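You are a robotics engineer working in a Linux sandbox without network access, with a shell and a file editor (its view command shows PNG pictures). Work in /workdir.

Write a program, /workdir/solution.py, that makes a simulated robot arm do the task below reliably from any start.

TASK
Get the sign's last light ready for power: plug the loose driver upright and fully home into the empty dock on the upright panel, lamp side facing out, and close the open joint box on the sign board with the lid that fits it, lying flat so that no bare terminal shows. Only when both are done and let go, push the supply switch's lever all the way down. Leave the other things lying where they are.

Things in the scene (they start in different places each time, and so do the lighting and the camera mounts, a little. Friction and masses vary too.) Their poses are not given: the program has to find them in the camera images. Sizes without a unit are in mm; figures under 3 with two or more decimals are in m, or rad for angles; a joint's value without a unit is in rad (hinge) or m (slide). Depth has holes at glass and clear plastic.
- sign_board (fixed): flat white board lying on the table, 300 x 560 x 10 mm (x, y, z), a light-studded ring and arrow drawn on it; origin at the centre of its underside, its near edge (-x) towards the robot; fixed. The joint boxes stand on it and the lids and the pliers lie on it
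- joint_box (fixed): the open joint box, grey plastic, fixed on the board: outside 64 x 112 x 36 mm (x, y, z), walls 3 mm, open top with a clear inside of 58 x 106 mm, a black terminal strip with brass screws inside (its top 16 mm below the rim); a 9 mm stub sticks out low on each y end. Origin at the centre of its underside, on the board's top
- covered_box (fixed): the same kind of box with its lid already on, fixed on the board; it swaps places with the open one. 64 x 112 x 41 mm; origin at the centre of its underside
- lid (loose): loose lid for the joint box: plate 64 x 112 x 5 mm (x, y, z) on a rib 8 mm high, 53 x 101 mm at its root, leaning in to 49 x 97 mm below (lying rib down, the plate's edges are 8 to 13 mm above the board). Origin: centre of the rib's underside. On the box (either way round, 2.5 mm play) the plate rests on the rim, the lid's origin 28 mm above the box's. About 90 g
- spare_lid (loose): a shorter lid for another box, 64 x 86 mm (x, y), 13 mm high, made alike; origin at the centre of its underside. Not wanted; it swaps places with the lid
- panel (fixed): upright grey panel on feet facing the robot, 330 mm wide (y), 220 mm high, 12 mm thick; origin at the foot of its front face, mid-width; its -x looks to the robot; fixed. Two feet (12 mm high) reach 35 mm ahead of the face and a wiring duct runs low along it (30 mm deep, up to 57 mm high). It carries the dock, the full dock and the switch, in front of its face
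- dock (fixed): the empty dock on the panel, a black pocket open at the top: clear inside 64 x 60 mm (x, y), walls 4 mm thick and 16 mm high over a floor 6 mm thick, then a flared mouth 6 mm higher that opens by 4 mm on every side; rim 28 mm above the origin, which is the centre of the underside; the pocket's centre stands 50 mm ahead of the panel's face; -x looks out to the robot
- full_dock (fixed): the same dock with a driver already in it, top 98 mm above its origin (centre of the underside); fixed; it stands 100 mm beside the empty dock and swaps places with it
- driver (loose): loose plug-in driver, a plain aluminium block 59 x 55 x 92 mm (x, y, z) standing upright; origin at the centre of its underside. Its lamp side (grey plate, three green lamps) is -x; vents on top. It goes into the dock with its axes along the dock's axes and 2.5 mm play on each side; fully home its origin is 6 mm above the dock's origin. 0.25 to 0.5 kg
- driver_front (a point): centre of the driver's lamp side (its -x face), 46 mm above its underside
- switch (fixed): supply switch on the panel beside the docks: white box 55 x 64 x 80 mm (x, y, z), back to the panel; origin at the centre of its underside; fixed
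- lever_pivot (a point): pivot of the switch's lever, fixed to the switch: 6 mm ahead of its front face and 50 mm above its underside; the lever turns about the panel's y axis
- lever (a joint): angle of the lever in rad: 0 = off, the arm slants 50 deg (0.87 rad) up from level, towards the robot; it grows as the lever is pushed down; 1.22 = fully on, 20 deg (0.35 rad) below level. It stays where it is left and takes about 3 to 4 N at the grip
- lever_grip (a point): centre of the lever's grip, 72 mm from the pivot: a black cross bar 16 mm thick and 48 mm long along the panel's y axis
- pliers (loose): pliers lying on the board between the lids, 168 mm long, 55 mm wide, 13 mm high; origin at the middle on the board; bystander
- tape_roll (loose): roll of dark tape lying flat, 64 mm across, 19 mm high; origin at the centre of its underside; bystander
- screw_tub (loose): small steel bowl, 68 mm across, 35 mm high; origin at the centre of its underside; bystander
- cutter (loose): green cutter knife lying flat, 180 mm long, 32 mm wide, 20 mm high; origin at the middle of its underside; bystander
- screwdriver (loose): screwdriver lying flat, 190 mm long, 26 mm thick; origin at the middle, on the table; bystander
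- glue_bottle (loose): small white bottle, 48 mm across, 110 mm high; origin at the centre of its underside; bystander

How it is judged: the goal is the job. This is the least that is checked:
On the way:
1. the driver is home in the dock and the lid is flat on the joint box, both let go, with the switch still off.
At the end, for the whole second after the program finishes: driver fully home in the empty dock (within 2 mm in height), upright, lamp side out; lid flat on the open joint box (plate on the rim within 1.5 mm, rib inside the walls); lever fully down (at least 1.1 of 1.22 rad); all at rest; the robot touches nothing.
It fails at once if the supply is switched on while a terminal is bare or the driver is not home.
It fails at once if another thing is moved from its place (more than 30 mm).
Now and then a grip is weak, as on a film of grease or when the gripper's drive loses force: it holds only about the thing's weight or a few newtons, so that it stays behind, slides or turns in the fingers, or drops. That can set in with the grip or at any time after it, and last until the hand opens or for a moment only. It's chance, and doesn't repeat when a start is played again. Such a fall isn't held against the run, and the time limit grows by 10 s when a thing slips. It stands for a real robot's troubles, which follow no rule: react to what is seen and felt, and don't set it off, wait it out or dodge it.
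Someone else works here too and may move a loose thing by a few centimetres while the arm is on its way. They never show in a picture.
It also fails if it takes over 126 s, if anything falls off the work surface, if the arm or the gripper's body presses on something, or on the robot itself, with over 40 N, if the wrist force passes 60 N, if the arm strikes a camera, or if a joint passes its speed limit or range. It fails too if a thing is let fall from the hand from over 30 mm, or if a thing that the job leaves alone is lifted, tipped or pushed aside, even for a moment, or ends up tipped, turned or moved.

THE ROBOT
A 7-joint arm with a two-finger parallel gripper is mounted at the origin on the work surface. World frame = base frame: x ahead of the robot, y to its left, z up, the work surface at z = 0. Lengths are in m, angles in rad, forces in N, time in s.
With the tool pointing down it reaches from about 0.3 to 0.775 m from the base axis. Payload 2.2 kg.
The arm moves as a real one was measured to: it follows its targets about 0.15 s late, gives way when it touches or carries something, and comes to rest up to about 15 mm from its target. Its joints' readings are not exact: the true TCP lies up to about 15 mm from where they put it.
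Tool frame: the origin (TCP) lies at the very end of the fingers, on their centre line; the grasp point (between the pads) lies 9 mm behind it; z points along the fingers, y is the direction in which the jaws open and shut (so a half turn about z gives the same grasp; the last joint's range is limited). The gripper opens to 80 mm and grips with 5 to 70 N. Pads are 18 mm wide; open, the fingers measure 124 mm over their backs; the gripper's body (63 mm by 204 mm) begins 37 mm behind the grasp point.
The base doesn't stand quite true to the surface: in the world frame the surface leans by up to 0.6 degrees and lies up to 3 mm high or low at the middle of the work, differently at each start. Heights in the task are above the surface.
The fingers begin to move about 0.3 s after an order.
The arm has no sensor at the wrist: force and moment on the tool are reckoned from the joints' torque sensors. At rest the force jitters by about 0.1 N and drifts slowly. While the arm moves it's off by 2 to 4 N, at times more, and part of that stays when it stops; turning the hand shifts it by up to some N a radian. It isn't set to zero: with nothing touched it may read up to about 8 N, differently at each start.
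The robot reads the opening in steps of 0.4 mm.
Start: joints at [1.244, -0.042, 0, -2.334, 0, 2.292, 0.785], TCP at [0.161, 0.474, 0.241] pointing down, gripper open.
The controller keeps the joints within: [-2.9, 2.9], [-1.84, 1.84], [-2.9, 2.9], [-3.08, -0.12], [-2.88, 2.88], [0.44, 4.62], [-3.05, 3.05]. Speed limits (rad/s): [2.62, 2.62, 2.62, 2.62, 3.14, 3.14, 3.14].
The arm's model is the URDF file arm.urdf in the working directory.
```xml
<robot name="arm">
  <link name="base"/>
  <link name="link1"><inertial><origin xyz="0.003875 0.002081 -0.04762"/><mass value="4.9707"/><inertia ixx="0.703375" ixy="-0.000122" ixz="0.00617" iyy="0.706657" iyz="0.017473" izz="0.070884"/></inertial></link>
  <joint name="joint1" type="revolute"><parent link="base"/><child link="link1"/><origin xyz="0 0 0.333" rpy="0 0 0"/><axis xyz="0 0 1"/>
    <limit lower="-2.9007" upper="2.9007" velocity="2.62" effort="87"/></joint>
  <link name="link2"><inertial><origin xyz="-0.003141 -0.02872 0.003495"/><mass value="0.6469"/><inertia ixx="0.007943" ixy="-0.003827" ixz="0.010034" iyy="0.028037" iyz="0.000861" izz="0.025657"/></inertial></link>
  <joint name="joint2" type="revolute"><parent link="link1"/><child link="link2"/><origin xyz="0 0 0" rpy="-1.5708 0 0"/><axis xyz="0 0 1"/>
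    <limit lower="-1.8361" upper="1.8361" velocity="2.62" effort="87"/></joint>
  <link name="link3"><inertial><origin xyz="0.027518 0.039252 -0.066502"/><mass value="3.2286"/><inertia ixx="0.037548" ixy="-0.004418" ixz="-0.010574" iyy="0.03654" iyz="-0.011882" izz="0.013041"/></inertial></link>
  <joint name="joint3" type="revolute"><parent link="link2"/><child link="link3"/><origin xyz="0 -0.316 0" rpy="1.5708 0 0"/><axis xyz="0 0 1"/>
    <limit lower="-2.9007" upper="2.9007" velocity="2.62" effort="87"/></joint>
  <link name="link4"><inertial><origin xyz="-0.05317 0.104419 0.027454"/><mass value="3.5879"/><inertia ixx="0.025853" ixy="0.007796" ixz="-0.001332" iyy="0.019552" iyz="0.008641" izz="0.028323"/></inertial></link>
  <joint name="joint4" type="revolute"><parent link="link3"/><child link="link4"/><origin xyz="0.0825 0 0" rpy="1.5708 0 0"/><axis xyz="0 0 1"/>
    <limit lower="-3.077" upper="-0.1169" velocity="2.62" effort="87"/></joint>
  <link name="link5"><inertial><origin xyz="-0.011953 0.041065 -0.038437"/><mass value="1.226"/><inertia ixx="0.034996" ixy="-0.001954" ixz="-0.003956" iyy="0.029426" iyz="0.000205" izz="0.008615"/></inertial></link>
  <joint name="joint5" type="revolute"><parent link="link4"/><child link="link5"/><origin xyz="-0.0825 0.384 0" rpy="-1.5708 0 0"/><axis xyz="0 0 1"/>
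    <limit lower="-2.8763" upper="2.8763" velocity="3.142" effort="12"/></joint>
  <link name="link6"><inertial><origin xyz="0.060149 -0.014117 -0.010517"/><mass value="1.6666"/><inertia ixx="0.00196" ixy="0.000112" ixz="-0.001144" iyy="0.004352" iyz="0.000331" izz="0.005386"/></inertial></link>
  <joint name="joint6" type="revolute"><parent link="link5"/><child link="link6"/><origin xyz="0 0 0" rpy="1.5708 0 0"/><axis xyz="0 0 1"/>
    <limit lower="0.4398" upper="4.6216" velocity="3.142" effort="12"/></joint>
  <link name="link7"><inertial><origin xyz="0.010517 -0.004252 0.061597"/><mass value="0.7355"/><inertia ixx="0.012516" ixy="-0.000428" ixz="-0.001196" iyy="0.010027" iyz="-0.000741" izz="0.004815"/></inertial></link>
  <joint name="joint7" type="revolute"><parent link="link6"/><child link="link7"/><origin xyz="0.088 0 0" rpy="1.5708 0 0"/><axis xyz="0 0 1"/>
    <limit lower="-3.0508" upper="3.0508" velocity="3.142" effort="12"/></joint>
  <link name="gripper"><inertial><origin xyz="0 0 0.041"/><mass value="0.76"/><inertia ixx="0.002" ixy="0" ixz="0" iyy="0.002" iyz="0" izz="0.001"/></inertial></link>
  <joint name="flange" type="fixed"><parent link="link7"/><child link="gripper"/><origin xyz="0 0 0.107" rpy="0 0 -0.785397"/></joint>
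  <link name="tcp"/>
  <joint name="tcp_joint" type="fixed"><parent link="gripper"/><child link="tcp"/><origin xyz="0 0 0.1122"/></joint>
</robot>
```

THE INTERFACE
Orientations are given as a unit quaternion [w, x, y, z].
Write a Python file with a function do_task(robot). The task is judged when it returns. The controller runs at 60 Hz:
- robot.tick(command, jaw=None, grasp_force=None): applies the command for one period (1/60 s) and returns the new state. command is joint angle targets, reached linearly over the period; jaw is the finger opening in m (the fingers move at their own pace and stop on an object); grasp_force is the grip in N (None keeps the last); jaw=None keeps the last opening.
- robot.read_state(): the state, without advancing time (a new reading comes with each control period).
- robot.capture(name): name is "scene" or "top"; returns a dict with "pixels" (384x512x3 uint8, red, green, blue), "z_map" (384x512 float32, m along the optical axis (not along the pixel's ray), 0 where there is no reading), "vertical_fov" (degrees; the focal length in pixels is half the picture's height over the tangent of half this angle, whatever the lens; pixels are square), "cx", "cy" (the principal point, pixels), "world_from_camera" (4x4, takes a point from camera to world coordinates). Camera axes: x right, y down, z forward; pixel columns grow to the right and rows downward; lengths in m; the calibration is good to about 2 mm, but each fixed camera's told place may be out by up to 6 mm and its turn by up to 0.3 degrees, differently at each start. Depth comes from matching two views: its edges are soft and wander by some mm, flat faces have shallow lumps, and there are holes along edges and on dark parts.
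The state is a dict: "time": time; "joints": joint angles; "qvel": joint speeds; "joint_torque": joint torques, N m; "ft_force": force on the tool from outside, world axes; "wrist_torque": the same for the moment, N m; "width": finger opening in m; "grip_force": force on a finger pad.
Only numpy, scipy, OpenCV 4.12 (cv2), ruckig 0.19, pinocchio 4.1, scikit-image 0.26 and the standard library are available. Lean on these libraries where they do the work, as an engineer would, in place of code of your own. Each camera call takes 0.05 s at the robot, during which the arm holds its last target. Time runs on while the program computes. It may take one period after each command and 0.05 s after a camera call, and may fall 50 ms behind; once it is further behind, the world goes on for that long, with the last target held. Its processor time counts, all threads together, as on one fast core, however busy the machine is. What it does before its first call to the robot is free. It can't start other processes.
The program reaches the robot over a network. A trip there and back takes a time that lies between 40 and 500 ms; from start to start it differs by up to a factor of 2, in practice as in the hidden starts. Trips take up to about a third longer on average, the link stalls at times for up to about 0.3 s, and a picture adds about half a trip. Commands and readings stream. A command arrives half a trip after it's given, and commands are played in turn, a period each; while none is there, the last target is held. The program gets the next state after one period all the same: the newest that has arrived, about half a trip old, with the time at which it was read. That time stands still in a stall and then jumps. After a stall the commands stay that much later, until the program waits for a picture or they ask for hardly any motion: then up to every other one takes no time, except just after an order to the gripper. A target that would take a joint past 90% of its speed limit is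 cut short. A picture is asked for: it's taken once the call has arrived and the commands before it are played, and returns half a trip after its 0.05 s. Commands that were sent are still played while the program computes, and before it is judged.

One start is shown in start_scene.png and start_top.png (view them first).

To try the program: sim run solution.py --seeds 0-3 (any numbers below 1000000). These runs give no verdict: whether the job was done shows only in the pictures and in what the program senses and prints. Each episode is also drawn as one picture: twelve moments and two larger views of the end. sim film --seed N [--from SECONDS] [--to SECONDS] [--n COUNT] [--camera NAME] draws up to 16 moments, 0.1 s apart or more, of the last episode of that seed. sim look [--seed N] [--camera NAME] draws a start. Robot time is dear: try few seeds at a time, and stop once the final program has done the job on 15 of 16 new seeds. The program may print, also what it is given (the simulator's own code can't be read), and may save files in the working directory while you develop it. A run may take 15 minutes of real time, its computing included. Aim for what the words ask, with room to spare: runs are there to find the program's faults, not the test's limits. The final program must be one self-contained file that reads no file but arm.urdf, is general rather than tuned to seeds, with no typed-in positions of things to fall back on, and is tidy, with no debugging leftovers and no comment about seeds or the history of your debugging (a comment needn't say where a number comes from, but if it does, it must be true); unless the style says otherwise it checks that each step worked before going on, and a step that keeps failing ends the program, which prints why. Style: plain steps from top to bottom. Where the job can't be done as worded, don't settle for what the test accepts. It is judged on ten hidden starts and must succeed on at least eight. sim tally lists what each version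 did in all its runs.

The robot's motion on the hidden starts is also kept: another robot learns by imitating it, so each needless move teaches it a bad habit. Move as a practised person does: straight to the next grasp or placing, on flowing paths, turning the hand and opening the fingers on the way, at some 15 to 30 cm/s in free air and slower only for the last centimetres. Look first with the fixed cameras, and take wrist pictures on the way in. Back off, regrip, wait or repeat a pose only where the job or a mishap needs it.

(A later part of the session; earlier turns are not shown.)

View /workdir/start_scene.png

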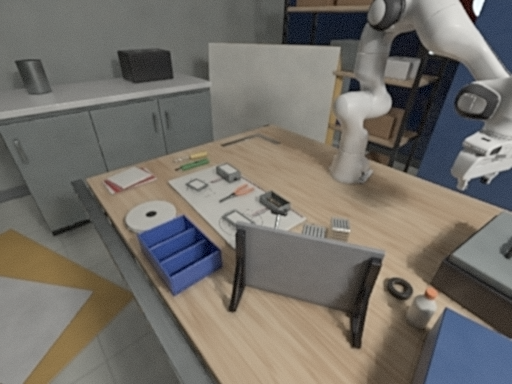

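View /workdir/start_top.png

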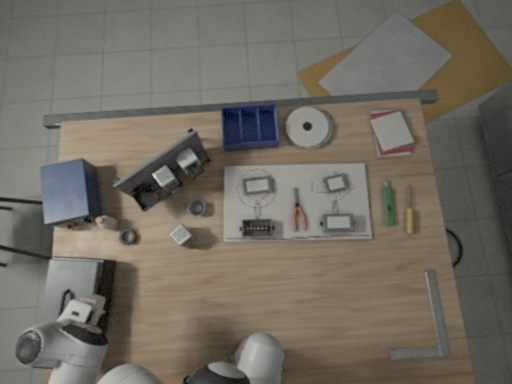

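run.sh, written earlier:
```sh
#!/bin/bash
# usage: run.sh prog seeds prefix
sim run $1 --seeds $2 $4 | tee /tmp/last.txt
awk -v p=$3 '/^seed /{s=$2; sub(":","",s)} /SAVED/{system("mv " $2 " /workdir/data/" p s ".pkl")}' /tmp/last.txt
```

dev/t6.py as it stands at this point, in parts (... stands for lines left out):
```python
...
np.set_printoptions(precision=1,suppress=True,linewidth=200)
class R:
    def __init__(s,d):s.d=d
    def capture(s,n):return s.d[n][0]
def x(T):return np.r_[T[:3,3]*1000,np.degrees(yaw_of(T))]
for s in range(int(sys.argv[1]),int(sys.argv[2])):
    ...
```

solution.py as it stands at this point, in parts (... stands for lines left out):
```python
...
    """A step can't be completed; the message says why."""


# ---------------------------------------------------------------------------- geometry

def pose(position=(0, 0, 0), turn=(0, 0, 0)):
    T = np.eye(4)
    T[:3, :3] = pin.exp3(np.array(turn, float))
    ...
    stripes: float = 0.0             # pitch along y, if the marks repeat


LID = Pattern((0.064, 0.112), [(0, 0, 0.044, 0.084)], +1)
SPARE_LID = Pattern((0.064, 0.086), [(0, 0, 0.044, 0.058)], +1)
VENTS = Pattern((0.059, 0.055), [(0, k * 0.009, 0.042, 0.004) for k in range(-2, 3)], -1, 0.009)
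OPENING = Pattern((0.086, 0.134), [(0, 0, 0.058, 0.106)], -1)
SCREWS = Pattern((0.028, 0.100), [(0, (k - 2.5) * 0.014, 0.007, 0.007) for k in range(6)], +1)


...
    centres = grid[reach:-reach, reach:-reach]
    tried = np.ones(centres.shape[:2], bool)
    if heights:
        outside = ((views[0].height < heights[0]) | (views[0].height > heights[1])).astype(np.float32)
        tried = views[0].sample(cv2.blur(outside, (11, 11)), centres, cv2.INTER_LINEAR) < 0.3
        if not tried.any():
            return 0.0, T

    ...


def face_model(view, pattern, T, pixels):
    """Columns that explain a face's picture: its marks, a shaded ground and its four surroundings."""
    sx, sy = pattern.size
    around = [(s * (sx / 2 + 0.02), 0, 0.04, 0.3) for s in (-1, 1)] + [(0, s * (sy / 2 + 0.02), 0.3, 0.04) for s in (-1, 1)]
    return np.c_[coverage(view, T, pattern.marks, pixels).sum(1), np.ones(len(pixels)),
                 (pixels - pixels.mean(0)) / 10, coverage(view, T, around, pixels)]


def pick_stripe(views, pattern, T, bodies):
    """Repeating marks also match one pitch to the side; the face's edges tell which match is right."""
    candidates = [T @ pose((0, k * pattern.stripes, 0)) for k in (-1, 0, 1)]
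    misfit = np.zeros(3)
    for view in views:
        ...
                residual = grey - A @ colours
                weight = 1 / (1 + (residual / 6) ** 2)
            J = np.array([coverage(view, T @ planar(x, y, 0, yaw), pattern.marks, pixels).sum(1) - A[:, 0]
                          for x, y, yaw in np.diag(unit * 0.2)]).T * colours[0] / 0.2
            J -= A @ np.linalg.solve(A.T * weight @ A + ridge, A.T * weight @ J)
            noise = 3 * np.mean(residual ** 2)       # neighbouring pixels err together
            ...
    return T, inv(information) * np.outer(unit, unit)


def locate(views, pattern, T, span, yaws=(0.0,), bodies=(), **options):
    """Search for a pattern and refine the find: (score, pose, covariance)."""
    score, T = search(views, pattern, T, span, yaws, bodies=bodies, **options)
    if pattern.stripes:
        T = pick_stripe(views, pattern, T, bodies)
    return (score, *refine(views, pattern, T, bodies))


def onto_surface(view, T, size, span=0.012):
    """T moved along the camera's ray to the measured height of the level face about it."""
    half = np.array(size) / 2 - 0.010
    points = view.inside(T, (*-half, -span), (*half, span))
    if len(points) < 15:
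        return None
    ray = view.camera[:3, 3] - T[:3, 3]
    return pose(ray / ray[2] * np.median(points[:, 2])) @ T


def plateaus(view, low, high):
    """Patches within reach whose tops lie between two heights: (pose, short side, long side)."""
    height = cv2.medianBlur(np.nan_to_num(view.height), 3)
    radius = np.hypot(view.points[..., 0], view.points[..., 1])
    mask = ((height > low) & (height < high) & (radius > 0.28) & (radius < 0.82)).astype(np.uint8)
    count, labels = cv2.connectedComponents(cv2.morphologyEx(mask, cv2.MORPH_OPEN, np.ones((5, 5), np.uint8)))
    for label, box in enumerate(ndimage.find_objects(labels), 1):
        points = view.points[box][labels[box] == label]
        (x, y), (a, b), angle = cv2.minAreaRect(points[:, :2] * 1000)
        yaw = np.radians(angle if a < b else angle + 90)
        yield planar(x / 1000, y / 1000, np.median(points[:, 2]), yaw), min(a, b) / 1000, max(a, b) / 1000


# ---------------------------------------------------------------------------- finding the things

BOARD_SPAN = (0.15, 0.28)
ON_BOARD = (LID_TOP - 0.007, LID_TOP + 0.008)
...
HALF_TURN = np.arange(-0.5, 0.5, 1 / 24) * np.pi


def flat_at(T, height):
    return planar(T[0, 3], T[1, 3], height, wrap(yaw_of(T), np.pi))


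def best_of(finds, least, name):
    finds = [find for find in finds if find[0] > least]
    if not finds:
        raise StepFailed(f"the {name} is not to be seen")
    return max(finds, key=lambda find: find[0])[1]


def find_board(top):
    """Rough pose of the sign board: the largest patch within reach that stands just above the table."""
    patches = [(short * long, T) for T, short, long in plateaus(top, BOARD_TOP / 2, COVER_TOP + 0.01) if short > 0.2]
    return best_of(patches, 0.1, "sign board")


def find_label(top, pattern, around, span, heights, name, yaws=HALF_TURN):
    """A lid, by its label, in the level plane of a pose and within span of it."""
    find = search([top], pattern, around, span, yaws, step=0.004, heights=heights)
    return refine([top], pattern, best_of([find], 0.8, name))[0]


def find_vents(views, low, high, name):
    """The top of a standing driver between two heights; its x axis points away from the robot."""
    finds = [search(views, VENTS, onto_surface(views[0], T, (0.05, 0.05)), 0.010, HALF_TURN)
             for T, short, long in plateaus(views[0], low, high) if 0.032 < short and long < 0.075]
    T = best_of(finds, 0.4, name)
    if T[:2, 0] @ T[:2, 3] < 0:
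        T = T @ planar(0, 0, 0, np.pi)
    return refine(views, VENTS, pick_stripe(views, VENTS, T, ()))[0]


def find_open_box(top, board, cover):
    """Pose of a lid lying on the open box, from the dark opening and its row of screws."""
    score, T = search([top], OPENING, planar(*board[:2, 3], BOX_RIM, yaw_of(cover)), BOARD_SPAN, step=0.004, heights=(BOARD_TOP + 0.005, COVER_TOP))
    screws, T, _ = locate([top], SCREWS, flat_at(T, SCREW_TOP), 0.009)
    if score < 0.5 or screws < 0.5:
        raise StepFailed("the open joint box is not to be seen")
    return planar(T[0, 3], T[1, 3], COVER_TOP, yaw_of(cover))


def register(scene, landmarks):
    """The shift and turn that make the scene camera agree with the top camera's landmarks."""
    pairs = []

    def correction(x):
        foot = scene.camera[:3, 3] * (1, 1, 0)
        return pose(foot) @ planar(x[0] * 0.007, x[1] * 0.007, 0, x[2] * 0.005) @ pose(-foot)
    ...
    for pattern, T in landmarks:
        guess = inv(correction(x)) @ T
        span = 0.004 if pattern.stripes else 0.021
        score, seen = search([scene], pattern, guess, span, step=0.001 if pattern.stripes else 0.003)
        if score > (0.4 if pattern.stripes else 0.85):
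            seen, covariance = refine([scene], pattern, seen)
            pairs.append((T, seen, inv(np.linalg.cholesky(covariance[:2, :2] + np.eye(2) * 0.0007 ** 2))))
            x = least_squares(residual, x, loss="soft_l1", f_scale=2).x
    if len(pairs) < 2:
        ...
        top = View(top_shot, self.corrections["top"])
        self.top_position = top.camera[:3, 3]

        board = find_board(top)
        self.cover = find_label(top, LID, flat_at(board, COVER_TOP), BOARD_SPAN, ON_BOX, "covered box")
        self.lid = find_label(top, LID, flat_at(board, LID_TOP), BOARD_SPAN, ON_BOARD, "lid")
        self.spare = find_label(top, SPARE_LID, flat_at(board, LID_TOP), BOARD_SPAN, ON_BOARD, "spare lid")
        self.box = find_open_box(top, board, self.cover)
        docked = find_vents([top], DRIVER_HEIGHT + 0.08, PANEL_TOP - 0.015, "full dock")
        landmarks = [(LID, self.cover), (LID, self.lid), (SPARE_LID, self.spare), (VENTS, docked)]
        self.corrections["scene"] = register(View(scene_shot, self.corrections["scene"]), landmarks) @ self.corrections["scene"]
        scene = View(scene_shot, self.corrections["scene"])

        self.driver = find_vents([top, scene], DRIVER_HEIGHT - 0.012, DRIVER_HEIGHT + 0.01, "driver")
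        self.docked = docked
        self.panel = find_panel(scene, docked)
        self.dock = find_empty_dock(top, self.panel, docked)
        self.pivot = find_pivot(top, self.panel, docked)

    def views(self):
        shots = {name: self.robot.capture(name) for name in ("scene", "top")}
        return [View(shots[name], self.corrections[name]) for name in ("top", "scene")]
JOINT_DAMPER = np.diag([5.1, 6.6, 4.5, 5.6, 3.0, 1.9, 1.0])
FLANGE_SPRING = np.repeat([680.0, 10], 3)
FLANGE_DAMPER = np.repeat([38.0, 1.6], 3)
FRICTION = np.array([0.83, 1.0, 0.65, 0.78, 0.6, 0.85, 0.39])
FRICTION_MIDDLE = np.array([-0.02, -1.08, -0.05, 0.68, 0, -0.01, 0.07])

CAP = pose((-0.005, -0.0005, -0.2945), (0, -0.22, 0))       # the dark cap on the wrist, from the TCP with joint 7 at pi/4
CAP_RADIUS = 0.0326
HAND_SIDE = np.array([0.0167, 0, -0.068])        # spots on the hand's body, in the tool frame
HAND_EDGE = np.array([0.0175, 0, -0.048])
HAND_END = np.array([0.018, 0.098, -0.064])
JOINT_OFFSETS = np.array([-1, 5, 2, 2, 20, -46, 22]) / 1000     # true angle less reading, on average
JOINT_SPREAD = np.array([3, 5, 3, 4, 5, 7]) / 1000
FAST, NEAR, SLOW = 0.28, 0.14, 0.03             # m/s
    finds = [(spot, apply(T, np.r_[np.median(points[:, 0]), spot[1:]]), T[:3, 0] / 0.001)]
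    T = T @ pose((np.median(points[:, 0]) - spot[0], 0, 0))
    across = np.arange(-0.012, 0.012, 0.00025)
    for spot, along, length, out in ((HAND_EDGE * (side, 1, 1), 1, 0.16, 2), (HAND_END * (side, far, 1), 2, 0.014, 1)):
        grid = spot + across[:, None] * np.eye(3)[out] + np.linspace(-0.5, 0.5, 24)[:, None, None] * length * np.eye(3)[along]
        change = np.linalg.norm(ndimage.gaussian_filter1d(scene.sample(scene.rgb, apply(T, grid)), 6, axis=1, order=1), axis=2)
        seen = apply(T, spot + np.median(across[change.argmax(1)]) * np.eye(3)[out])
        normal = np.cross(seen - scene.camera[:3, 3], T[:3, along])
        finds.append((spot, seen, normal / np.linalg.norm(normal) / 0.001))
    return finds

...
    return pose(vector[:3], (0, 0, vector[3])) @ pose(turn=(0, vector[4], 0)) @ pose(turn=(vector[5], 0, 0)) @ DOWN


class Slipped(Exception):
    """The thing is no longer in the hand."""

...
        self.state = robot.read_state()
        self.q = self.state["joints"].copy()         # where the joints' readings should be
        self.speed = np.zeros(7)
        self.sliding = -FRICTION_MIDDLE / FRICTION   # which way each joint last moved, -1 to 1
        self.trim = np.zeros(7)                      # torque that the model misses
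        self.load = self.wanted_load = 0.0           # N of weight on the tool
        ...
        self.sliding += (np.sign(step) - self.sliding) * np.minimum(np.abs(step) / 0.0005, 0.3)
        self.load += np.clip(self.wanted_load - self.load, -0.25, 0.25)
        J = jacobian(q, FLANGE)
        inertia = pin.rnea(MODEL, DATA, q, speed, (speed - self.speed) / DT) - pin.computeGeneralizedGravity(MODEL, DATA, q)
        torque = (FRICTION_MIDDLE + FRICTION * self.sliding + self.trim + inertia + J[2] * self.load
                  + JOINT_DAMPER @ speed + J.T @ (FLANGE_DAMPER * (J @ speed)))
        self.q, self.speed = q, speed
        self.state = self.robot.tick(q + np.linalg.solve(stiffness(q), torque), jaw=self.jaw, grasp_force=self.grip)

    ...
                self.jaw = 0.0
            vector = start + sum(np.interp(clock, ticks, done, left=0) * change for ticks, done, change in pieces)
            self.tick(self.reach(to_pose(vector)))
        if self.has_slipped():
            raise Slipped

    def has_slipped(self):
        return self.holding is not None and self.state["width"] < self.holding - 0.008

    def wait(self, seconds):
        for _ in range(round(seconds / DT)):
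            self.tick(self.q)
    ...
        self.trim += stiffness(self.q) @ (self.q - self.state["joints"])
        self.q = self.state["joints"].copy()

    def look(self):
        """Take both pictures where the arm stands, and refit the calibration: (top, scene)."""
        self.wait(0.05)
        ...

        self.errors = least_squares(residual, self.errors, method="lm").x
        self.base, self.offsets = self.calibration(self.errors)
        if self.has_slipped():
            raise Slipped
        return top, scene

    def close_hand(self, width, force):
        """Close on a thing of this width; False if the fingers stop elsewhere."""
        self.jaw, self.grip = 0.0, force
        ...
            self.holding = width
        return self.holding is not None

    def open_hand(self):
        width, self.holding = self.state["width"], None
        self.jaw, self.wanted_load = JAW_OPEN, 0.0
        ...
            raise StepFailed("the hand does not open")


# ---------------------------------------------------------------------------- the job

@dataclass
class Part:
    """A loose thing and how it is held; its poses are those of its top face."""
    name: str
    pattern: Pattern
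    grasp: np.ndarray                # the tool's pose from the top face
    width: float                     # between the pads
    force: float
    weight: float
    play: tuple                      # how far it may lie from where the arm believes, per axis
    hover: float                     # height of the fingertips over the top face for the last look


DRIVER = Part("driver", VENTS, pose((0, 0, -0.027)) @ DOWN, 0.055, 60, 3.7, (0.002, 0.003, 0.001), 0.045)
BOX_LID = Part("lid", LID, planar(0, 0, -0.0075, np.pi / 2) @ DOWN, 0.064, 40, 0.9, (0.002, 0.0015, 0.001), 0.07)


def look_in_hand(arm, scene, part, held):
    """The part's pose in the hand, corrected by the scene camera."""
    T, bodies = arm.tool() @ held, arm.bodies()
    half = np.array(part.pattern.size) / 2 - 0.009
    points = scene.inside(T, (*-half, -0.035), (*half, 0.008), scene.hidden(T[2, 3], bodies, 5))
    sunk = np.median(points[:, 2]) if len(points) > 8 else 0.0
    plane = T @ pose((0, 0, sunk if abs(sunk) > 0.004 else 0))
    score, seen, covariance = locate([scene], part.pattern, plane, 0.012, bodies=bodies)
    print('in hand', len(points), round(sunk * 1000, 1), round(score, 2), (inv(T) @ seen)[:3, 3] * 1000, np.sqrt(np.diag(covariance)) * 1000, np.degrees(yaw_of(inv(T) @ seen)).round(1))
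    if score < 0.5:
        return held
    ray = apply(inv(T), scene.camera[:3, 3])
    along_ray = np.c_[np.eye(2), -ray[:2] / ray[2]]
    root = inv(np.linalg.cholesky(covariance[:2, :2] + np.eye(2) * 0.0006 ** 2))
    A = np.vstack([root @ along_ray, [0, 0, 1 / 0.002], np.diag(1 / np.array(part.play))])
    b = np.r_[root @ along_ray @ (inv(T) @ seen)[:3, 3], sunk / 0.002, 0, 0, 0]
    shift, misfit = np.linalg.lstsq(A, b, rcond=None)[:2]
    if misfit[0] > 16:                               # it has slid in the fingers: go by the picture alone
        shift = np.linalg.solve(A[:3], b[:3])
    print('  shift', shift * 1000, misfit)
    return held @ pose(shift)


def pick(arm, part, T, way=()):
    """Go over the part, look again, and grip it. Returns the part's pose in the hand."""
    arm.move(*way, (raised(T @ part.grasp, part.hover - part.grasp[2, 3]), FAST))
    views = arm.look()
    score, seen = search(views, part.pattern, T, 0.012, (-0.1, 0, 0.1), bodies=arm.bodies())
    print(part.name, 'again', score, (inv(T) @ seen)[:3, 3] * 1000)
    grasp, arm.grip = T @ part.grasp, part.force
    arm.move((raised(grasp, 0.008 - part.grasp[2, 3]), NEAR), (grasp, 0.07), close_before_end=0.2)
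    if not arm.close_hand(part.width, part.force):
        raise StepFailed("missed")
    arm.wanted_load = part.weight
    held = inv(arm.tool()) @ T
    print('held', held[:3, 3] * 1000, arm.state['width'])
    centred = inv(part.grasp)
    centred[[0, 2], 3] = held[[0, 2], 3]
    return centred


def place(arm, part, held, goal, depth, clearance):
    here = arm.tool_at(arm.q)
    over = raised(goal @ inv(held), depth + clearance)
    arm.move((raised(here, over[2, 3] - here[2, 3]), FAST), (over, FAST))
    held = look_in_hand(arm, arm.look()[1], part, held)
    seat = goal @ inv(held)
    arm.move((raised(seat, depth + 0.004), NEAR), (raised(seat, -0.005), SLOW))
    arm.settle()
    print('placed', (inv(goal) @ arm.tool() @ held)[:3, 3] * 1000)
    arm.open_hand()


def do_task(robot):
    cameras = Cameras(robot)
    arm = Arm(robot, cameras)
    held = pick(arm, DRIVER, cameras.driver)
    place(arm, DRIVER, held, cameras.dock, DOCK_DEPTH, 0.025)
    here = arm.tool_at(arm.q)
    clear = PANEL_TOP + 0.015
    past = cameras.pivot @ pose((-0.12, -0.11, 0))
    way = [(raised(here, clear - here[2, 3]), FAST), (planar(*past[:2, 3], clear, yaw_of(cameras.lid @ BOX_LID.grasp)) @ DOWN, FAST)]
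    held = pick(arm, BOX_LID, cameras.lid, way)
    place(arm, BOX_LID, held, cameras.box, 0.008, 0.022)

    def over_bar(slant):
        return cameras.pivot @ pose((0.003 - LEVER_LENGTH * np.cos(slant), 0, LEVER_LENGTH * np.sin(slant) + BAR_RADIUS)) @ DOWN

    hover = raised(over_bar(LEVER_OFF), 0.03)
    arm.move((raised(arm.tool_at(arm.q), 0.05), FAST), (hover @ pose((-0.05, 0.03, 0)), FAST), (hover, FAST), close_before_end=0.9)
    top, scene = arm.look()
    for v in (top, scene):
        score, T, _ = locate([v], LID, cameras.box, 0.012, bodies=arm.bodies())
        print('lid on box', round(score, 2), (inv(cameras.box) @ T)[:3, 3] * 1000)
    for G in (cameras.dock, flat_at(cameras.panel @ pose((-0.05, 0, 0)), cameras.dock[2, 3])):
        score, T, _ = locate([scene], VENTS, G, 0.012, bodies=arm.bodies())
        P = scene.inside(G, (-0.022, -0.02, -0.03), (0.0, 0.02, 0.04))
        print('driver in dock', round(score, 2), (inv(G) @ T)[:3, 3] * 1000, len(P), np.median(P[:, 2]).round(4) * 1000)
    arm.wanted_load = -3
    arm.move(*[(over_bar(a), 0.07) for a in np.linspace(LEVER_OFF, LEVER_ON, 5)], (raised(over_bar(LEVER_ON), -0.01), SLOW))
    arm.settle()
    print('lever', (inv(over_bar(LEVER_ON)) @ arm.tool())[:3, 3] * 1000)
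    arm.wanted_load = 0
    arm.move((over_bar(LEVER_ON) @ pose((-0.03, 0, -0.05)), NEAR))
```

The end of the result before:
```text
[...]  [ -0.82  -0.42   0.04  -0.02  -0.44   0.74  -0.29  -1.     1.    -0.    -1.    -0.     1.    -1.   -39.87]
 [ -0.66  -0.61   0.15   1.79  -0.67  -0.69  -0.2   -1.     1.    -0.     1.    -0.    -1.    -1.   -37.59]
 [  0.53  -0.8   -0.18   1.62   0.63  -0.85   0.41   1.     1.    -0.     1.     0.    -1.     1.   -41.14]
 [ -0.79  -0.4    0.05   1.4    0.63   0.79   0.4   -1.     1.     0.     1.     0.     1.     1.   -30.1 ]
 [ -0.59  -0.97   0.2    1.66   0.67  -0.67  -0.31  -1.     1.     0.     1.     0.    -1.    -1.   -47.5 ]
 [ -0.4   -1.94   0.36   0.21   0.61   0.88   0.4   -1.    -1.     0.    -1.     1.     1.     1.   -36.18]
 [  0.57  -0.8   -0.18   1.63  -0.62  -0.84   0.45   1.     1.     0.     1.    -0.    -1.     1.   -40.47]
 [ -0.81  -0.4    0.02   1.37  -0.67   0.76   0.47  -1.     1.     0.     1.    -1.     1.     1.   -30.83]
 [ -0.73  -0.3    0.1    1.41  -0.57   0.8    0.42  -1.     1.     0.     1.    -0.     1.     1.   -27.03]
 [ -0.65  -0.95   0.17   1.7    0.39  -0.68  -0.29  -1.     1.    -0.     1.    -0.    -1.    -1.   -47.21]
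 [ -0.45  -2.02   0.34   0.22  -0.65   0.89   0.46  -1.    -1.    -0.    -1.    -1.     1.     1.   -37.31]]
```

```bash
cd /workdir; cat > dev/ed4.py <<'E'
s=open('solution.py').read()
def rep(a,b):
    global s
    assert s.count(a)==1,(s.count(a),a)
    s=s.replace(a,b)
def between(a,b,new):
    global s
    i=s.index(a);j=s.index(b,i) if b else len(s);s=s[:i]+new+s[j:]
rep("        change = np.linalg.norm(ndimage.gaussian_filter1d(scene.sample(scene.rgb, apply(T, grid)), 6, axis=1, order=1), axis=2)\n",
"""        rgb = scene.sample(scene.rgb, apply(T, grid))
        tint = rgb - 0.85 * rgb.mean(2, keepdims=True)       # highlights and shadows count for little
        change = np.linalg.norm(ndimage.gaussian_filter(tint, (3, 8, 0), order=(0, 1, 0)), axis=2)
""")
rep("    for spot, along, length, out in ((HAND_EDGE * (side, 1, 1), 1, 0.16, 2), (HAND_END * (side, far, 1), 2, 0.014, 1)):","    for spot, along, length, out, error in ((HAND_EDGE * (side, 1, 1), 1, 0.160, 2, 0.0010),\n                                            (HAND_END * (side, far, 1), 2, 0.014, 1, 0.0015)):")
rep("np.linalg.norm(normal) / 0.001)","np.linalg.norm(normal) / error)")
rep("[0.0167, 0,","[0.0164, 0,");rep("[0.0175, 0,","[0.0170, 0,");rep("[0.018, 0.098,","[0.0195, 0.098,");rep("(-0.005, -0.0005, -0.2945)","(-0.0055, 0, -0.2943)")
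rep("[-1, 5, 2, 2, 20, -46, 22]","[-1, 6, 3, 3, 20, -47, 23]")
between("FRICTION = ","\nCAP = ","""FRICTION = np.array([0.72, 0.66, 0.65, 0.68, 0.68, 0.78, 0.36])
FRICTION_MIDDLE = np.array([0, 0, 0, 0, 0, 0, 0.07])
SAG = 0.04                                      # share of its own weight that the arm leaves to the springs
""")
rep("self.sliding = -FRICTION_MIDDLE / FRICTION   #","self.sliding = np.zeros(7)                   #")
between("        inertia = pin","        self.q, self.speed = q","""        gravity = pin.computeGeneralizedGravity(MODEL, DATA, q).copy()
        inertia = pin.rnea(MODEL, DATA, q, speed, (speed - self.speed) / DT) - gravity
        torque = (FRICTION_MIDDLE + FRICTION * self.sliding + SAG * gravity + self.trim + inertia + J[2] * self.load
                  + JOINT_DAMPER @ speed + J.T @ (FLANGE_DAMPER * (J @ speed)))
""")
between("    def look(self):","    def close_hand","""    def recalibrate(self, sightings):
        self.sightings += sightings

        def residual(errors):
            base, offsets = self.calibration(errors)
            return np.concatenate([errors] + [weights @ (apply(base @ forward(q + offsets), spot) - seen)
                                              for q, spot, seen, weights in self.sightings])

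        self.errors = least_squares(residual, self.errors, loss="soft_l1", f_scale=2, ftol=1e-3).x
        self.base, self.offsets = self.calibration(self.errors)

    def look(self):
        \"\"\"Take both pictures where the arm stands, and refit the calibration: (top, scene).\"\"\"
        self.wait(0.05)
        top, scene = self.cameras.views()
        self.state = self.robot.read_state()
        self.accept_place()
        q = np.r_[self.q[:6], np.pi / 4]
        cap = find_cap(top, self.tool_at(q) @ CAP)
        if cap is not None:
            self.recalibrate([(q, CAP[:3, 3], cap, np.diag(1 / np.array([0.0007, 0.0007, 0.0013])))])
        self.recalibrate([(self.q, spot, seen, weight[None]) for spot, seen, weight in find_hand(scene, self.tool())])
        self.check_hold()
        return top, scene

""")
between("class Slipped","class Arm","")
rep('''

# ---------------------------------------------------------------------------- geometry''','''

class Mishap(Exception):
    """A part is not where it should be; it has to be found and fetched again."""


# ---------------------------------------------------------------------------- geometry''')
rep('''        if self.has_slipped():
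            raise Slipped
''','''        self.check_hold()
''')
rep('''    def wait(self''','''    def check_hold(self):
        if self.has_slipped():
            raise Mishap("it slipped out of the hand")

    def wait(self''')
between("    def close_hand","    def open_hand",'''    def finish_closing(self, width):
        """Wait for the closing fingers to stop on a thing of this width."""
        self.wait_until(lambda before, now: now["width"] < JAW_OPEN - 0.003 and abs(now["width"] - before["width"]) < 1e-4
                        and (now["grip_force"] > 0.2 or now["width"] < width), 2.5)
        if abs(self.state["width"] - width) > 0.003:
            raise Mishap("the fingers did not close on it")
        self.holding = width

''')
# pattern changes
rep("    sign: int\n","    sign: int\n    least: float                     # correlation from which a match is believed\n")
rep("0.084)], +1)","0.084)], +1, 0.8)");rep("0.058)], +1)","0.058)], +1, 0.8)");rep("-1, 0.009)","-1, 0.45, 0.009)");rep("0.106)], -1)","0.106)], -1, 0.5)");rep("range(6)], +1)","range(6)], +1, 0.5)")
between("        outside = ((views","        if not tried.any","""        height = views[0].sample(views[0].height, grid, cv2.INTER_NEAREST)
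        outside = cv2.blur(((height < heights[0]) | (height > heights[1])).astype(np.float32), (int(0.04 / step),) * 2)
        tried = outside[reach:-reach, reach:-reach] < 0.3
""")
between("    return np.c_[coverage(view, T, pattern.marks, pixels).sum(1), np.ones","\n\ndef pick_stripe","""    shading = np.c_[np.ones(len(pixels)), (pixels - pixels.mean(0)) / 10]
    marks = coverage(view, T, pattern.marks, pixels).sum(1, keepdims=True)
    return np.c_[marks * shading, shading, coverage(view, T, around, pixels)]
""")
rep("its marks, a shaded ground and its four surroundings","its marks and its ground, both shaded, and its four surroundings")
rep("for x, y, yaw in np.diag(unit * 0.2)]).T * colours[0] / 0.2","for x, y, yaw in np.diag(unit * 0.2)]).T * (A[:, 3:6] @ colours[:3])[:, None] / 0.2")
between("def locate(","def plateaus",'''def locate(views, pattern, T, span, yaws=(0.0,), bodies=(), **options):
    """Search for a pattern and refine the find: (pose, covariance), or None."""
    score, T = search(views, pattern, T, span, yaws, bodies=bodies, **options)
    if score < pattern.least:
        return None
    if 0 < pattern.stripes < 2 * np.min(span):
        T = pick_stripe(views, pattern, T, bodies)
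    return refine(views, pattern, T, bodies)


def measure_shift(view, pattern, T, span, bodies):
    """How far a face lies from T in this view, as equations [A | b] in units of their errors, or None."""
    half = np.array(pattern.size) / 2 - 0.009
    points = view.inside(T, (*-half, -0.035), (*half, 0.015), view.hidden(T[2, 3], bodies, margin=5))
    height = np.median(points[:, 2]) if len(points) > 15 else 0.0
    found = locate([view], pattern, T @ pose((0, 0, height if abs(height) > 0.005 else 0)), span, bodies=bodies)
    if found is None:
        return None
    seen, covariance = found
    ray = apply(inv(T), view.camera[:3, 3])
    A = inv(np.linalg.cholesky(covariance[:2, :2] + np.eye(2) * 0.0007 ** 2)) @ np.c_[np.eye(2), -ray[:2] / ray[2]]
    height_error = 0.002 if len(points) > 15 else 0.005
    return np.vstack([np.c_[A, A @ (inv(T) @ seen)[:3, 3]], np.array([0, 0, 1, height]) / height_error])


def solve_shift(equations):
    """Least-squares shift and its squared misfit."""
    A, b = np.hsplit(np.vstack(equations), [3])
    shift = np.linalg.lstsq(A, b, rcond=None)[0]
    return shift[:, 0], np.sum((A @ shift - b) ** 2)


''')
between("def flat_at(","def register",'''def flat_at(T, height):
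    """T set level at a height, turned by half a turn if need be so that its x points away from the robot."""
    bearing = np.arctan2(T[1, 3], T[0, 3])
    return planar(T[0, 3], T[1, 3], height, bearing + wrap(yaw_of(T) - bearing, np.pi))


def required(found, name):
    if found is None:
        raise StepFailed(f"the {name} is not to be seen")
    return found


def find_board(top):
    """Rough pose of the sign board: the large patch within reach that stands just above the table."""
    for T, short, long in plateaus(top, BOARD_TOP / 2, COVER_TOP + 0.01):
        if short > 0.25 and long > 0.5:
            return T
    raise StepFailed("the sign board is not to be seen")


def find_label(top, pattern, around, heights, name):
    """A lid on the board, by its label, in the level plane of a pose."""
    T = required(locate([top], pattern, around, BOARD_SPAN, HALF_TURN, step=0.004, heights=heights), name)[0]
    return flat_at(T, T[2, 3])


def find_vents(views, low, high, bodies=()):
    """The top of a driver standing with it between two heights, or None."""
    finds = [search(views, VENTS, T, 0.012, HALF_TURN, bodies=bodies)
             for T, short, long in plateaus(views[0], low, high) if 0.032 < short and long < 0.075]
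    score, T = max(finds, key=lambda find: find[0], default=(0, None))
    if score < VENTS.least:
        return None
    height = np.median(views[0].inside(T, (-0.017, -0.017, -0.015), (0.017, 0.017, 0.015))[:, 2]) + T[2, 3]
    T = flat_at(T, DRIVER_HEIGHT if abs(height - DRIVER_HEIGHT) < 0.005 else height)
    return locate(views, VENTS, T, 0.006, (-0.06, 0, 0.06), bodies)


def find_open_box(top, board, cover):
    """Pose of a lid lying on the open box, from the dark opening and its row of screws."""
    score, T = search([top], OPENING, planar(*board[:2, 3], BOX_RIM, yaw_of(cover)), BOARD_SPAN, step=0.004,
                      heights=(BOARD_TOP + 0.005, COVER_TOP))
    found = locate([top], SCREWS, flat_at(T, SCREW_TOP), 0.009) if score > OPENING.least else None
    return planar(*required(found, "open joint box")[0][:2, 3], COVER_TOP, yaw_of(cover))


''')
between("        score, seen = search([scene]","            pairs.append","""        found = locate([scene], pattern, guess, span, step=0.001 if pattern.stripes else 0.003)
        if found is not None:
            seen, covariance = found
""")
s=s.replace("TOP), BOARD_SPAN, ON_","TOP), ON_")
rep('docked = find_vents([top], DRIVER_HEIGHT + 0.08, PANEL_TOP - 0.015, "full dock")','docked = required(find_vents([top], DRIVER_HEIGHT + 0.08, PANEL_TOP - 0.015), "full dock")[0]')
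rep('self.driver = find_vents([top, scene], DRIVER_HEIGHT - 0.012, DRIVER_HEIGHT + 0.01, "driver")','self.driver = required(find_vents([top, scene], DRIVER_HEIGHT - 0.012, DRIVER_HEIGHT + 0.01), "driver")[0]')
between("# ---------------------------------------------------------------------------- the job",None,'''# ---------------------------------------------------------------------------- the job

CLEAR = PANEL_TOP + 0.015            # fingertip height for passing the docks and the lever
TRIES = 4
NUDGES = ((0, 0), (0, 0), (0.004, 0), (-0.004, 0), (0, 0.004), (0, -0.004))


@dataclass
class Part:
    """A loose thing and how it is handled; its poses are those of its top face."""
    name: str
    pattern: Pattern
    grasp: np.ndarray                # the tool's pose from the top face
    width: float                     # between the pads
    force: float                     # of the grip, N
    weight: float                    # N
    hover: float                     # of the fingertips over the top face, for the last look
    doubt: tuple                     # of its place in the hand, along its own axes
    span: tuple                      # how far to look for it in the hand
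    depth: float                     # how far it sinks into its seat
    slack: float                     # how far above its seat it may seem to be when it is in


DRIVER = Part("driver", VENTS, pose((0, 0, -0.027)) @ DOWN, width=0.055, force=60, weight=3.7, hover=0.045,
              doubt=(0.002, 0.002, 0.001), span=(0.015, 0.0044), depth=DOCK_DEPTH, slack=0.007)
BOX_LID = Part("lid", LID, planar(0, 0, -0.0058, np.pi / 2) @ DOWN, width=0.064, force=40, weight=0.9, hover=0.07,
               doubt=(0.0013, 0.0013, 0.001), span=(0.006, 0.015), depth=0.008, slack=0.004)


def at_height(T, height):
    return raised(T, height - T[2, 3])


def travel(arm, goal, rise=0.0, **options):
    """Go to a pose after rising off what lies below, keeping high where the way passes the panel."""
    start = arm.tool_at(arm.q)
    first, change = to_vector(start), to_vector(goal) - to_vector(start)
    change[3] = wrap(change[3])
    shares = np.linspace(0, 1, 41)
    line = apply(inv(arm.cameras.pivot), first[:3] + shares[:, None] * change[:3])
    close = shares[(line[:, 0] > -0.115) & (line[:, 1] > -0.10)]
    ways = [raised(start, rise)] if rise and 0 not in close else []
    ways += [at_height(to_pose(first + share * change), CLEAR) for share in sorted({*close[:1], *close[-1:]})]
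    arm.move(*[(T, FAST) for T in ways if np.linalg.norm((T - goal)[:3, 3]) > 0.01], (goal, FAST), **options)


def pick(arm, part, T, rise):
    """Go over the part, see whether it is still there, and grip it. Returns its pose in the hand."""
    above = -part.grasp[2, 3]
    travel(arm, raised(T @ part.grasp, above + part.hover), rise)
    top, scene = arm.look()
    found = locate([scene, top], part.pattern, T, 0.06, np.arange(-4, 5) * 0.11, arm.bodies() + arm.cameras.lookalikes(),
                   step=0.002 if part.pattern.stripes else 0.003, heights=(T[2, 3] - 0.008, np.inf))
    if found is None:
        raise Mishap("it is no longer where it was")
    moved = inv(T) @ found[0]
    print(part.name, 'moved', moved[:3, 3] * 1000, np.degrees(yaw_of(moved)).round(1))
    if np.linalg.norm(moved[:2, 3]) > 0.003 or abs(yaw_of(moved)) > 0.08:
        T = found[0]
    arm.grip = part.force
    arm.move((raised(T @ part.grasp, above + 0.008), NEAR), (T @ part.grasp, 0.07), close_before_end=0.2)
    arm.finish_closing(part.width)
    arm.wanted_load = part.weight
    held = inv(part.grasp)                           # the jaws centre and square it; the rest is as it was caught
    held[[0, 2], 3] = (inv(arm.tool()) @ T)[[0, 2], 3]
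    print('held', (inv(arm.tool()) @ T)[:3, 3] * 1000, arm.state['grip_force'])
    return held


def look_in_hand(arm, part, held):
    """The part's pose in the hand, corrected by the scene camera."""
    seen = measure_shift(arm.look()[1], part.pattern, arm.tool() @ held, part.span, arm.bodies())
    if seen is None:
        print('not seen in hand')
        return held
    shift, misfit = solve_shift([seen, np.c_[np.diag(1 / np.array(part.doubt)), np.zeros(3)]])
    print('in hand', shift * 1000, round(misfit, 1), solve_shift([seen])[0] * 1000)
    if misfit > 20:                                  # it has slid in the fingers: go by the picture alone
        shift = solve_shift([seen])[0]
    return held @ pose(shift)


def place(arm, part, held, seat):
    """Carry the part over its seat, look at it, press it home and let go."""
    for nudge in NUDGES:
        over = raised(seat @ inv(held), part.depth + 0.024)
        here = arm.tool_at(arm.q)
        arm.move((at_height(here, max(over[2, 3], here[2, 3])), FAST), (over, FAST))
        held = look_in_hand(arm, part, held)
        home = seat @ pose((*nudge, 0)) @ inv(held)
        arm.move((raised(home, part.depth + 0.004), NEAR), (raised(home, -0.005), SLOW))
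        arm.settle()
        arm.check_hold()
        proud = (arm.tool() @ held)[2, 3] - seat[2, 3]
        print('placed', (inv(seat) @ arm.tool() @ held)[:3, 3] * 1000)
        if proud < part.slack:
            arm.open_hand()
            return
        print(f"The {part.name} stops {proud * 1000:.0f} mm short of its seat; trying again.")
    raise StepFailed(f"the {part.name} does not go into its seat")


def is_seated(views, part, seat, bodies):
    """Whether the pictures show the part down in its seat."""
    seen = [measure_shift(view, part.pattern, seat, 0.012, bodies) for view in views]
    seen = [equations for equations in seen if equations is not None]
    if not seen:
        return False
    shift = solve_shift(seen)[0]
    print(part.name, 'seated', len(seen), shift * 1000)
    return np.abs(shift[:2]).max() < part.slack + 0.001 and shift[2] < 0.7 * part.slack


def find_anew(arm, part):
    """Let go, move out of the top camera's way and find the part wherever it lies. Returns (pose, views)."""
    arm.open_hand()
    x, y = arm.tool()[:2, 3]
    bearing = min(max(np.arctan2(y, x), 0) + 0.7, 1.2) if part is DRIVER else 0.7
    travel(arm, planar(0, 0, 0, bearing) @ pose((0.42, 0, CLEAR)) @ DOWN, rise=0.07)
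    views = arm.look()
    return (arm.cameras.find_driver if part is DRIVER else arm.cameras.find_lid)(*views), views


def fit_part(arm, part, T, seat, rise=0.0):
    """Move a part from pose T (None if unknown) into its seat."""
    for _ in range(TRIES):
        if T is None:
            T, views = find_anew(arm, part)
            if is_seated(views, part, seat, arm.bodies()):
                return
            rise = 0.0
        try:
            place(arm, part, pick(arm, part, T, rise), seat)
            return
        except Mishap as mishap:
            print(f"Lost the {part.name}: {mishap}.")
            T = None
    raise StepFailed(f"lost the {part.name} {TRIES} times")


def on_lever(pivot, slant):
    """Tool pose with the shut fingertips on top of the lever's bar, a little to the pivot's side."""
    return pivot @ pose((0.003 - LEVER_LENGTH * np.cos(slant), 0, LEVER_LENGTH * np.sin(slant) + BAR_RADIUS)) @ DOWN


def check_work(arm, cameras):
    """Go over the lever and see from there that both parts are in; fit again any that is not."""
    for _ in range(TRIES):
        travel(arm, at_height(on_lever(cameras.pivot, LEVER_OFF), CLEAR), rise=0.05, close_before_end=1.0)
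        views = arm.look()
        for part, seat in ((DRIVER, cameras.dock), (BOX_LID, cameras.box)):
            if not is_seated(views, part, seat, arm.bodies()):
                print(f"The {part.name} does not look seated.")
                fit_part(arm, part, None, seat)
                break
        else:
            return
    raise StepFailed("the driver and the lid do not stay seated, so the supply stays off")


def switch_on(arm, pivot):
    """Push the lever along its arc until its end stop is felt, and draw back."""
    off, on = on_lever(pivot, LEVER_OFF), on_lever(pivot, LEVER_ON)
    for _ in range(TRIES):
        free = arm.state["ft_force"][2]
        arc = [(on_lever(pivot, slant), 0.07) for slant in np.linspace(LEVER_OFF, LEVER_ON, 5)[1:]]
        arm.move((off, 0.1), *arc, (raised(on, -0.016), 0.05))
        arm.settle()
        short, push = arm.tool()[2, 3] - on[2, 3], arm.state["ft_force"][2] - free
        print('lever', (inv(on) @ arm.tool())[:3, 3] * 1000, push)
        away = on @ pose((-0.03, 0, -0.04))
        arm.move((raised(on, 0.01), NEAR), (away, NEAR))
        if short < 0.008 and push > 6:
            return
        print("The lever's end stop was not felt; trying again.")
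        arm.move((at_height(away, CLEAR), FAST), (at_height(off, CLEAR), FAST))
        arm.look()
    raise StepFailed("the lever does not go all the way down")


def do_task(robot):
    try:
        cameras = Cameras(robot)
        arm = Arm(robot, cameras)
        fit_part(arm, DRIVER, cameras.driver, cameras.dock)
        fit_part(arm, BOX_LID, cameras.lid, cameras.box, rise=0.07)
        check_work(arm, cameras)
        switch_on(arm, cameras.pivot)
        arm.settle()
        print("Done: driver home, lid on, supply switched on.")
    except StepFailed as failure:
        print(f"Stopped: {failure}.")
''')
rep('''    def views(self):''','''    def lookalikes(self):
        """Corners of the faces that look like the driver's or the lid's, to leave them out of pictures."""
        return [apply(T, rectangle(0, 0, *pattern.size)) for pattern, T in self.fixtures]

    def find_driver(self, top, scene):
        """The loose driver, standing anywhere."""
        for low in np.arange(DRIVER_HEIGHT - 0.012, PANEL_TOP, 0.015):
            found = find_vents([top, scene], low, low + 0.024, self.lookalikes())
            if found is not None:
                return found[0]
        raise StepFailed("the driver is not to be seen standing")

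    def find_lid(self, top, scene):
        """The lid, lying label up on or about the board, level or not."""
        found = locate([top], LID, flat_at(self.board, BOX_RIM), np.add(BOARD_SPAN, 0.06), HALF_TURN, self.lookalikes(),
                       step=0.004, heights=(LID_TOP - 0.004, COVER_TOP + 0.03))
        T = required(found, "lid")[0]
        for _ in range(2):
            a, b, c = fit_plane(top.inside(T, (-0.022, -0.045, -0.04), (0.022, 0.045, 0.04)), (0.02, 0.005))
            ray = apply(inv(T), top.camera[:3, 3])
            T = refine([top], LID, T @ pose(ray / ray[2] * c, (b, -a, 0)))[0]
        if abs(T[2, 3] - LID_TOP) < 0.003:
            return flat_at(T, LID_TOP)
        return T if T[:2, 0] @ T[:2, 3] > 0 else T @ planar(0, 0, 0, np.pi)

    def views(self):''')
rep("        board = find_board","        self.board = board = find_board");rep("        self.docked = docked\n","        self.fixtures = [(LID, self.cover), (SPARE_LID, self.spare), (VENTS, docked)]\n")
open('solution.py','w').write(s)
E
python dev/ed4.py; sed -i 's/c\.docked/c.fixtures[2][1]/; s/top=c.view(.top.);sc=c.view(.scene.)/top,sc=c.views()/; s/step=.0005/step=.001/; s/    def capture(s,n):return s.d\[n\]\[0\]/&\n    def read_state(s):return s.d["s"]/' dev/t6.py; export OMP_NUM_THREADS=1 OPENBLAS_NUM_THREADS=1; python dev/t6.py 0 16 && dev/run.sh dev/rec.py 1-4 r
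```

```text
0 0.20 drv [425.  225.2  92.   36.2] [0.4 1.5 0.  1.1] docked [-50.7  12.8 185.7  -0.3] dock 113.0 piv [-86.7 131.8] box [ 447.9 -325.6] [-1. -1.] lid [ 589.8 -331.7    9.4]
1 0.17 drv [414.8 224.   92.   19.6] [0.7 2.2 0.  0.2] docked [-51.2  12.8 186.2   0.7] dock 113.0 piv [-94.2 132.3] box [ 451.8 -318.2] [-1. -1.] lid [589.6 -20.4 -10. ]
2 0.17 drv [438.8 243.5  92.   14.4] [-2.   1.6  0.   1.5] docked [-50.5  12.6 186.    0.7] dock 113.0 piv [-87.1 138.4] box [ 439.3 -328.3] [0. 0.] lid [ 601.3 -346.    13.5]
3 0.17 drv [424.6 274.3  92.   30.3] [-2.1  0.1  0.  -1.3] docked [-49.8  11.7 188.8  -0.5] dock 112.0 piv [-92.2 134.7] box [ 443.3 -346.7] [1. 1.] lid [597.8 -33.8  -6.9]
4 0.17 drv [396.2 237.2  92.    6.7] [ 0.5  1.3  0.  -1.9] docked [-50.2  13.6 188.1  -0.5] dock 114.0 piv [-89.2 132.4] box [ 449.8 -326.2] [0. 0.] lid [ 606.9 -315.    13.3]
5 0.17 drv [401.5 221.4  92.   20.9] [-1.9 -0.2  0.   2.8] docked [-46.8  15.2 186.7  -0.1] dock 115.0 piv [-83.4 131.8] box [449.5 -22.3] [1. 0.] lid [611.2 -18.4  -4.2]
6 0.17 drv [392.8 280.2  92.   36.4] [ 0.3 -2.7  0.   1.6] docked [-47.5 116.2 186.    0.1] dock 16.0 piv [-88.1 129.3] box [457.3 -35.7] [-2. -0.] lid [ 612.5 -327.3  -16.3]
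7 0.17 drv [414.4 280.4  92.   28.6] [1.2 0.8 0.  0.8] docked [-50.3  12.9 187.7  -1. ] dock 113.0 piv [-89.  127.4] box [ 448.1 -320.4] [ 2. -1.] lid [ 598.8 -329.    15.5]
8 0.17 drv [440.6 195.1  92.   20.9] [0.5 1.  0.  2.7] docked [-50.3  13.2 186.7   0.9] dock 113.0 piv [-93.4 138.4] box [445.9 -25.7] [-1.  1.] lid [ 593.8 -309.4   -7.2]
9 0.18 drv [436.6 196.1  92.   29.8] [-1.1 -0.4  0.  -0.3] docked [-48.   13.7 188.6  -0.2] dock 114.0 piv [-91.3 129.7] box [462.  -33.5] [-1.  2.] lid [ 629.  -314.6   -4.9]
10 0.17 drv [406.9 200.7  92.   17. ] [-1.8  0.8  0.  -0.1] docked [-49.9  11.4 187.1  -0.4] dock 111.0 piv [-88.  133.1] box [ 447.3 -328.7] [ 1. -1.] lid [ 610.3 -329.   -14.3]
11 the driver is not to be seen
12 0.19 drv [399.1 278.1  92.   30.5] [ 0.2  2.2  0.  -0.2] docked [-49.8  12.1 186.6  -0.2] dock 112.0 piv [-87.1 126.6] box [ 443.8 -308.5] [-1.  0.] lid [ 585.4 -326.6   -2.8]
13 0.18 drv [429.3 239.9  92.   25.3] [ 2.  -0.4  0.  -2.3] docked [-45.   14.4 187.7   0.4] dock 114.0 piv [-80.3 132.8] box [ 462.3 -313.1] [ 0. -1.] lid [ 610.2 -310.6   -0.6]
14 0.17 drv [395.5 282.2  92.   10.7] [ 0.1 -0.1  0.   1.7] docked [-48.4 113.9 185.9  -0.1] dock 14.0 piv [-85.3 124.4] box [447.4 -33.3] [1. 0.] lid [603.   -8.7  -6.9]
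15 0.23 drv [434.7 199.4  92.   13.6] [2.3 1.7 0.  0.6] docked [-51.2  14.1 187.3  -2.2] dock 114.0 piv [-91.6 130.7] box [457. -20.] [ 1. -0.] lid [ 608.1 -351.7   -6.9]
seed 1: ran (31.17 s, 0.78 s of it while the program computed)
  peaks (forces smoothed over 0.04 s; joint_speed as a share of its limit): {'wrist_N': 20.34, 'joint_speed': 0.44}
  printed:
       look t=3.6 track [0.  0.1 0.2] cal [-2.4  9.2  3. ] 4 [  0.1   4.8   4.2   3.8  21.5 -46.4  23. ]
    driver moved [0.7 2.3 0. ] 0.9
    held [  0.1   0.1 -26.5] 59.98629570007324
       look t=8.3 track [ 0.8  0.5 -0.2] cal [ 1.   1.4 -0.9] 4 [ -0.4   6.4   4.5   4.4  23.9 -38.1  23. ]
    in hand [ 2.5  1.  -0.6] 2.7 [ 3.9  1.  -0.1]
    placed [-0.9 -0.   1.9]
       look t=14.2 track [-0.4  0.2  1.4] cal [0.2 0.4 0. ] 4 [ -0.4   5.7   4.5   3.   23.4 -35.9  23. ]
    lid moved [1.6 0.2 0. ] -1.9
    held [ 0.1  0.4 -5.8] 39.99953091144562
       look t=19.0 track [-1.2  0.5 -0.8] cal [-0.6  0.7 -0.3] 4 [ -0.4   5.6   4.1   1.9  22.9 -37.5  23. ]
    not seen in hand
    placed [ 0.1 -0.4  1.6]
       look t=24.8 track [-0.2  0.2  0.3] cal [-0.1 -0.1 -0. ] 4 [ -0.4   5.8   4.1   1.8  22.8 -38.   23. ]
    driver seated 2 [-3.3  0.   0.5]
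    lid seated 2 [-2.9  1.1  0.6]
    lever [-2.7  0.4 -2.5] 16.558461809174588
    Done: driver home, lid on, supply switched on.
    SAVED /workdir/data/g_1799218745072950795.pkl
seed 2: ran (36.02 s, 0.76 s of it while the program computed)
  peaks (forces smoothed over 0.04 s; joint_speed as a share of its limit): {'wrist_N': 22.57, 'joint_speed': 0.44}; upsets: ['driver was moved 19 mm at 3.0 s']
  printed:
       look t=4.5 track [-0.1  0.1  0.2] cal [6.3 1.4 5.6] 4 [ -1.3   5.1   2.7   4.2  20.  -49.9  23. ]
    driver moved [ 13.8 -12.4   0. ] -1.4
    held [  0.3   0.2 -26.5] 59.998303055763245
       look t=9.6 track [1.1 0.7 1.5] cal [0.3 1.2 0.5] 4 [ -1.    4.2   3.1   4.6  21.9 -47.3  23. ]
    in hand [ 2.5 -0.1 -1.1] 3.8 [ 1.8 -0.  -2.3]
    placed [0.8 0.3 2.7]
       look t=17.5 track [-1.1  0.2  0.5] cal [ 0.4  2.  -1. ] 4 [ -0.5   3.3   3.4   1.4  22.9 -47.9  23. ]
    lid moved [ 0.  -0.6  0. ] 1.4
    held [-0.6  0.5 -5.1] 40.001710653305054
       look t=22.2 track [ 0.  -0.  -0.1] cal [ 0.4 -0.9  0.3] 4 [  0.1   4.7   3.4   3.7  22.8 -48.7  23. ]
    in hand [-1.4  0.7  0.2] 2.7 [-2.4  1.4  0.2]
    placed [ 0.   0.1 -0. ]
       look t=28.9 track [-0.1 -0.1  0.2] cal [-0.3  0.3  0.5] 4 [  0.1   3.7   3.5   3.9  24.6 -50.5  23. ]
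    driver seated 2 [-4.2 -0.8  1.8]
    lid seated 2 [0.9 0.4 0.4]
    lever [-4.8  0.1  0.3] 14.431947017582836
    Done: driver home, lid on, supply switched on.
    SAVED /workdir/data/g_1799218750254525001.pkl
seed 3: ran (32.52 s, 0.92 s of it while the program computed)
  peaks (forces smoothed over 0.04 s; joint_speed as a share of its limit): {'wrist_N': 23.93, 'joint_speed': 0.45}; upsets: ['driver was moved 25 mm at 2.0 s']
  printed:
       look t=3.7 track [-0.   0.2  0.3] cal [-0.9 -2.9  1.7] 4 [ -1.4   7.5   2.7   1.8  20.4 -55.3  23. ]
    driver moved [-1.2 25.2  0. ] -0.3
    held [  0.1   0.4 -26.4] 60.00090837478638
       look t=8.4 track [1.1 0.6 0.2] cal [-0.2  0.2 -1.1] 4 [ -1.2   9.4   2.8   0.9  21.  -54.1  23. ]
    in hand [ 1.9 -0.5 -0.5] 1.7 [ 3.5 -0.6  0.1]
    placed [-0.8 -0.3 -1.4]
       look t=14.8 track [-0.4 -0.   1.3] cal [ 1.1 -1.9  1.6] 4 [ -1.1  10.1   2.6   3.8  20.  -53.5  23. ]
    lid moved [-1.  -0.3  0. ] 0.6
    held [ 0.3  0.6 -5.8] 39.99832570552826
       look t=19.8 track [-1.1  0.6 -0.8] cal [ 1.6  0.  -0.3] 4 [ -0.5  10.4   3.6   3.6  19.4 -52.8  23. ]
    in hand [ 0.9 -0.5 -0.4] 1.5 [ 0.1 -2.9 -1.6]
    placed [ 0.  -0.5  1.6]
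       look t=26.0 track [-0.1 -0.1  0.2] cal [-0.4  0.3  0.1] 4 [ -0.4  10.5   3.7   3.7  21.  -54.   23. ]
    driver seated 2 [-0.6 -1.5  0.1]
    lid seated 2 [ 0.2 -2.8 -0.4]
    lever [-4.4 -0.1 -4.2] 18.76147516293007
    Done: driver home, lid on, supply switched on.
    SAVED /workdir/data/g_1799218746540321317.pkl
seed 4: ran (31.27 s, 0.88 s of it while the program computed)
  peaks (forces smoothed over 0.04 s; joint_speed as a share of its limit): {'wrist_N': 21.78, 'joint_speed': 0.44}
  printed:
       look t=3.4 track [-0.1 -0.   0.3] cal [-4.1 -0.6 -1.9] 4 [ -1.    8.6   3.1   1.3  21.9 -52.8  23. ]
    driver moved [0.2 0.1 0. ] -1.9
    held [ -0.3   0.2 -27.2] 59.987990856170654
       look t=8.2 track [1.  0.8 0.6] cal [0.3 0.  0.5] 4 [ -2.3   7.7   3.1   1.   23.9 -52.8  23. ]
    in hand [ 1.   0.  -0.5] 0.7 [ 0.3  0.1 -1.2]
    placed [-0.2  0.7  0.6]
       look t=15.0 track [-0.9  0.4  0.4] cal [ 0.  -0.7  1.4] 4 [ -2.6   6.1   2.7   0.6  24.2 -50.4  23. ]
    lid moved [-0.  -0.7  0. ] 0.2
    held [-0.3  0.7 -4.7] 39.99993145465851
       look t=19.2 track [-0.1 -0.2 -0.2] cal [ 0.3 -0.  -0.4] 4 [ -2.5   6.1   2.9   1.2  23.7 -51.6  23. ]
    in hand [-0.4 -0.  -0.4] 2.2 [-3.5 -4.8 -3.2]
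    placed [-0.5  0.2 -1. ]
       look t=25.0 track [-0.2  0.2  0.2] cal [-0.4  0.2  0.4] 4 [ -2.5   4.6   2.8   1.3  25.1 -53.8  23. ]
    driver seated 2 [-2.  -0.9 -0.7]
    lid seated 2 [ 0.3 -0.  -0.2]
    lever [-3.7  0.1 -3. ] 19.304960926608498
    Done: driver home, lid on, supply switched on.
    SAVED /workdir/data/g_1799218746034561459.pkl
seed 1 drawn, picture: /workdir/pics/film_33_1.png
seed 2 drawn, picture: /workdir/pics/film_33_2.png
seed 3 drawn, picture: /workdir/pics/film_33_3.png
seed 4 drawn, picture: /workdir/pics/film_33_4.png
4 run
```

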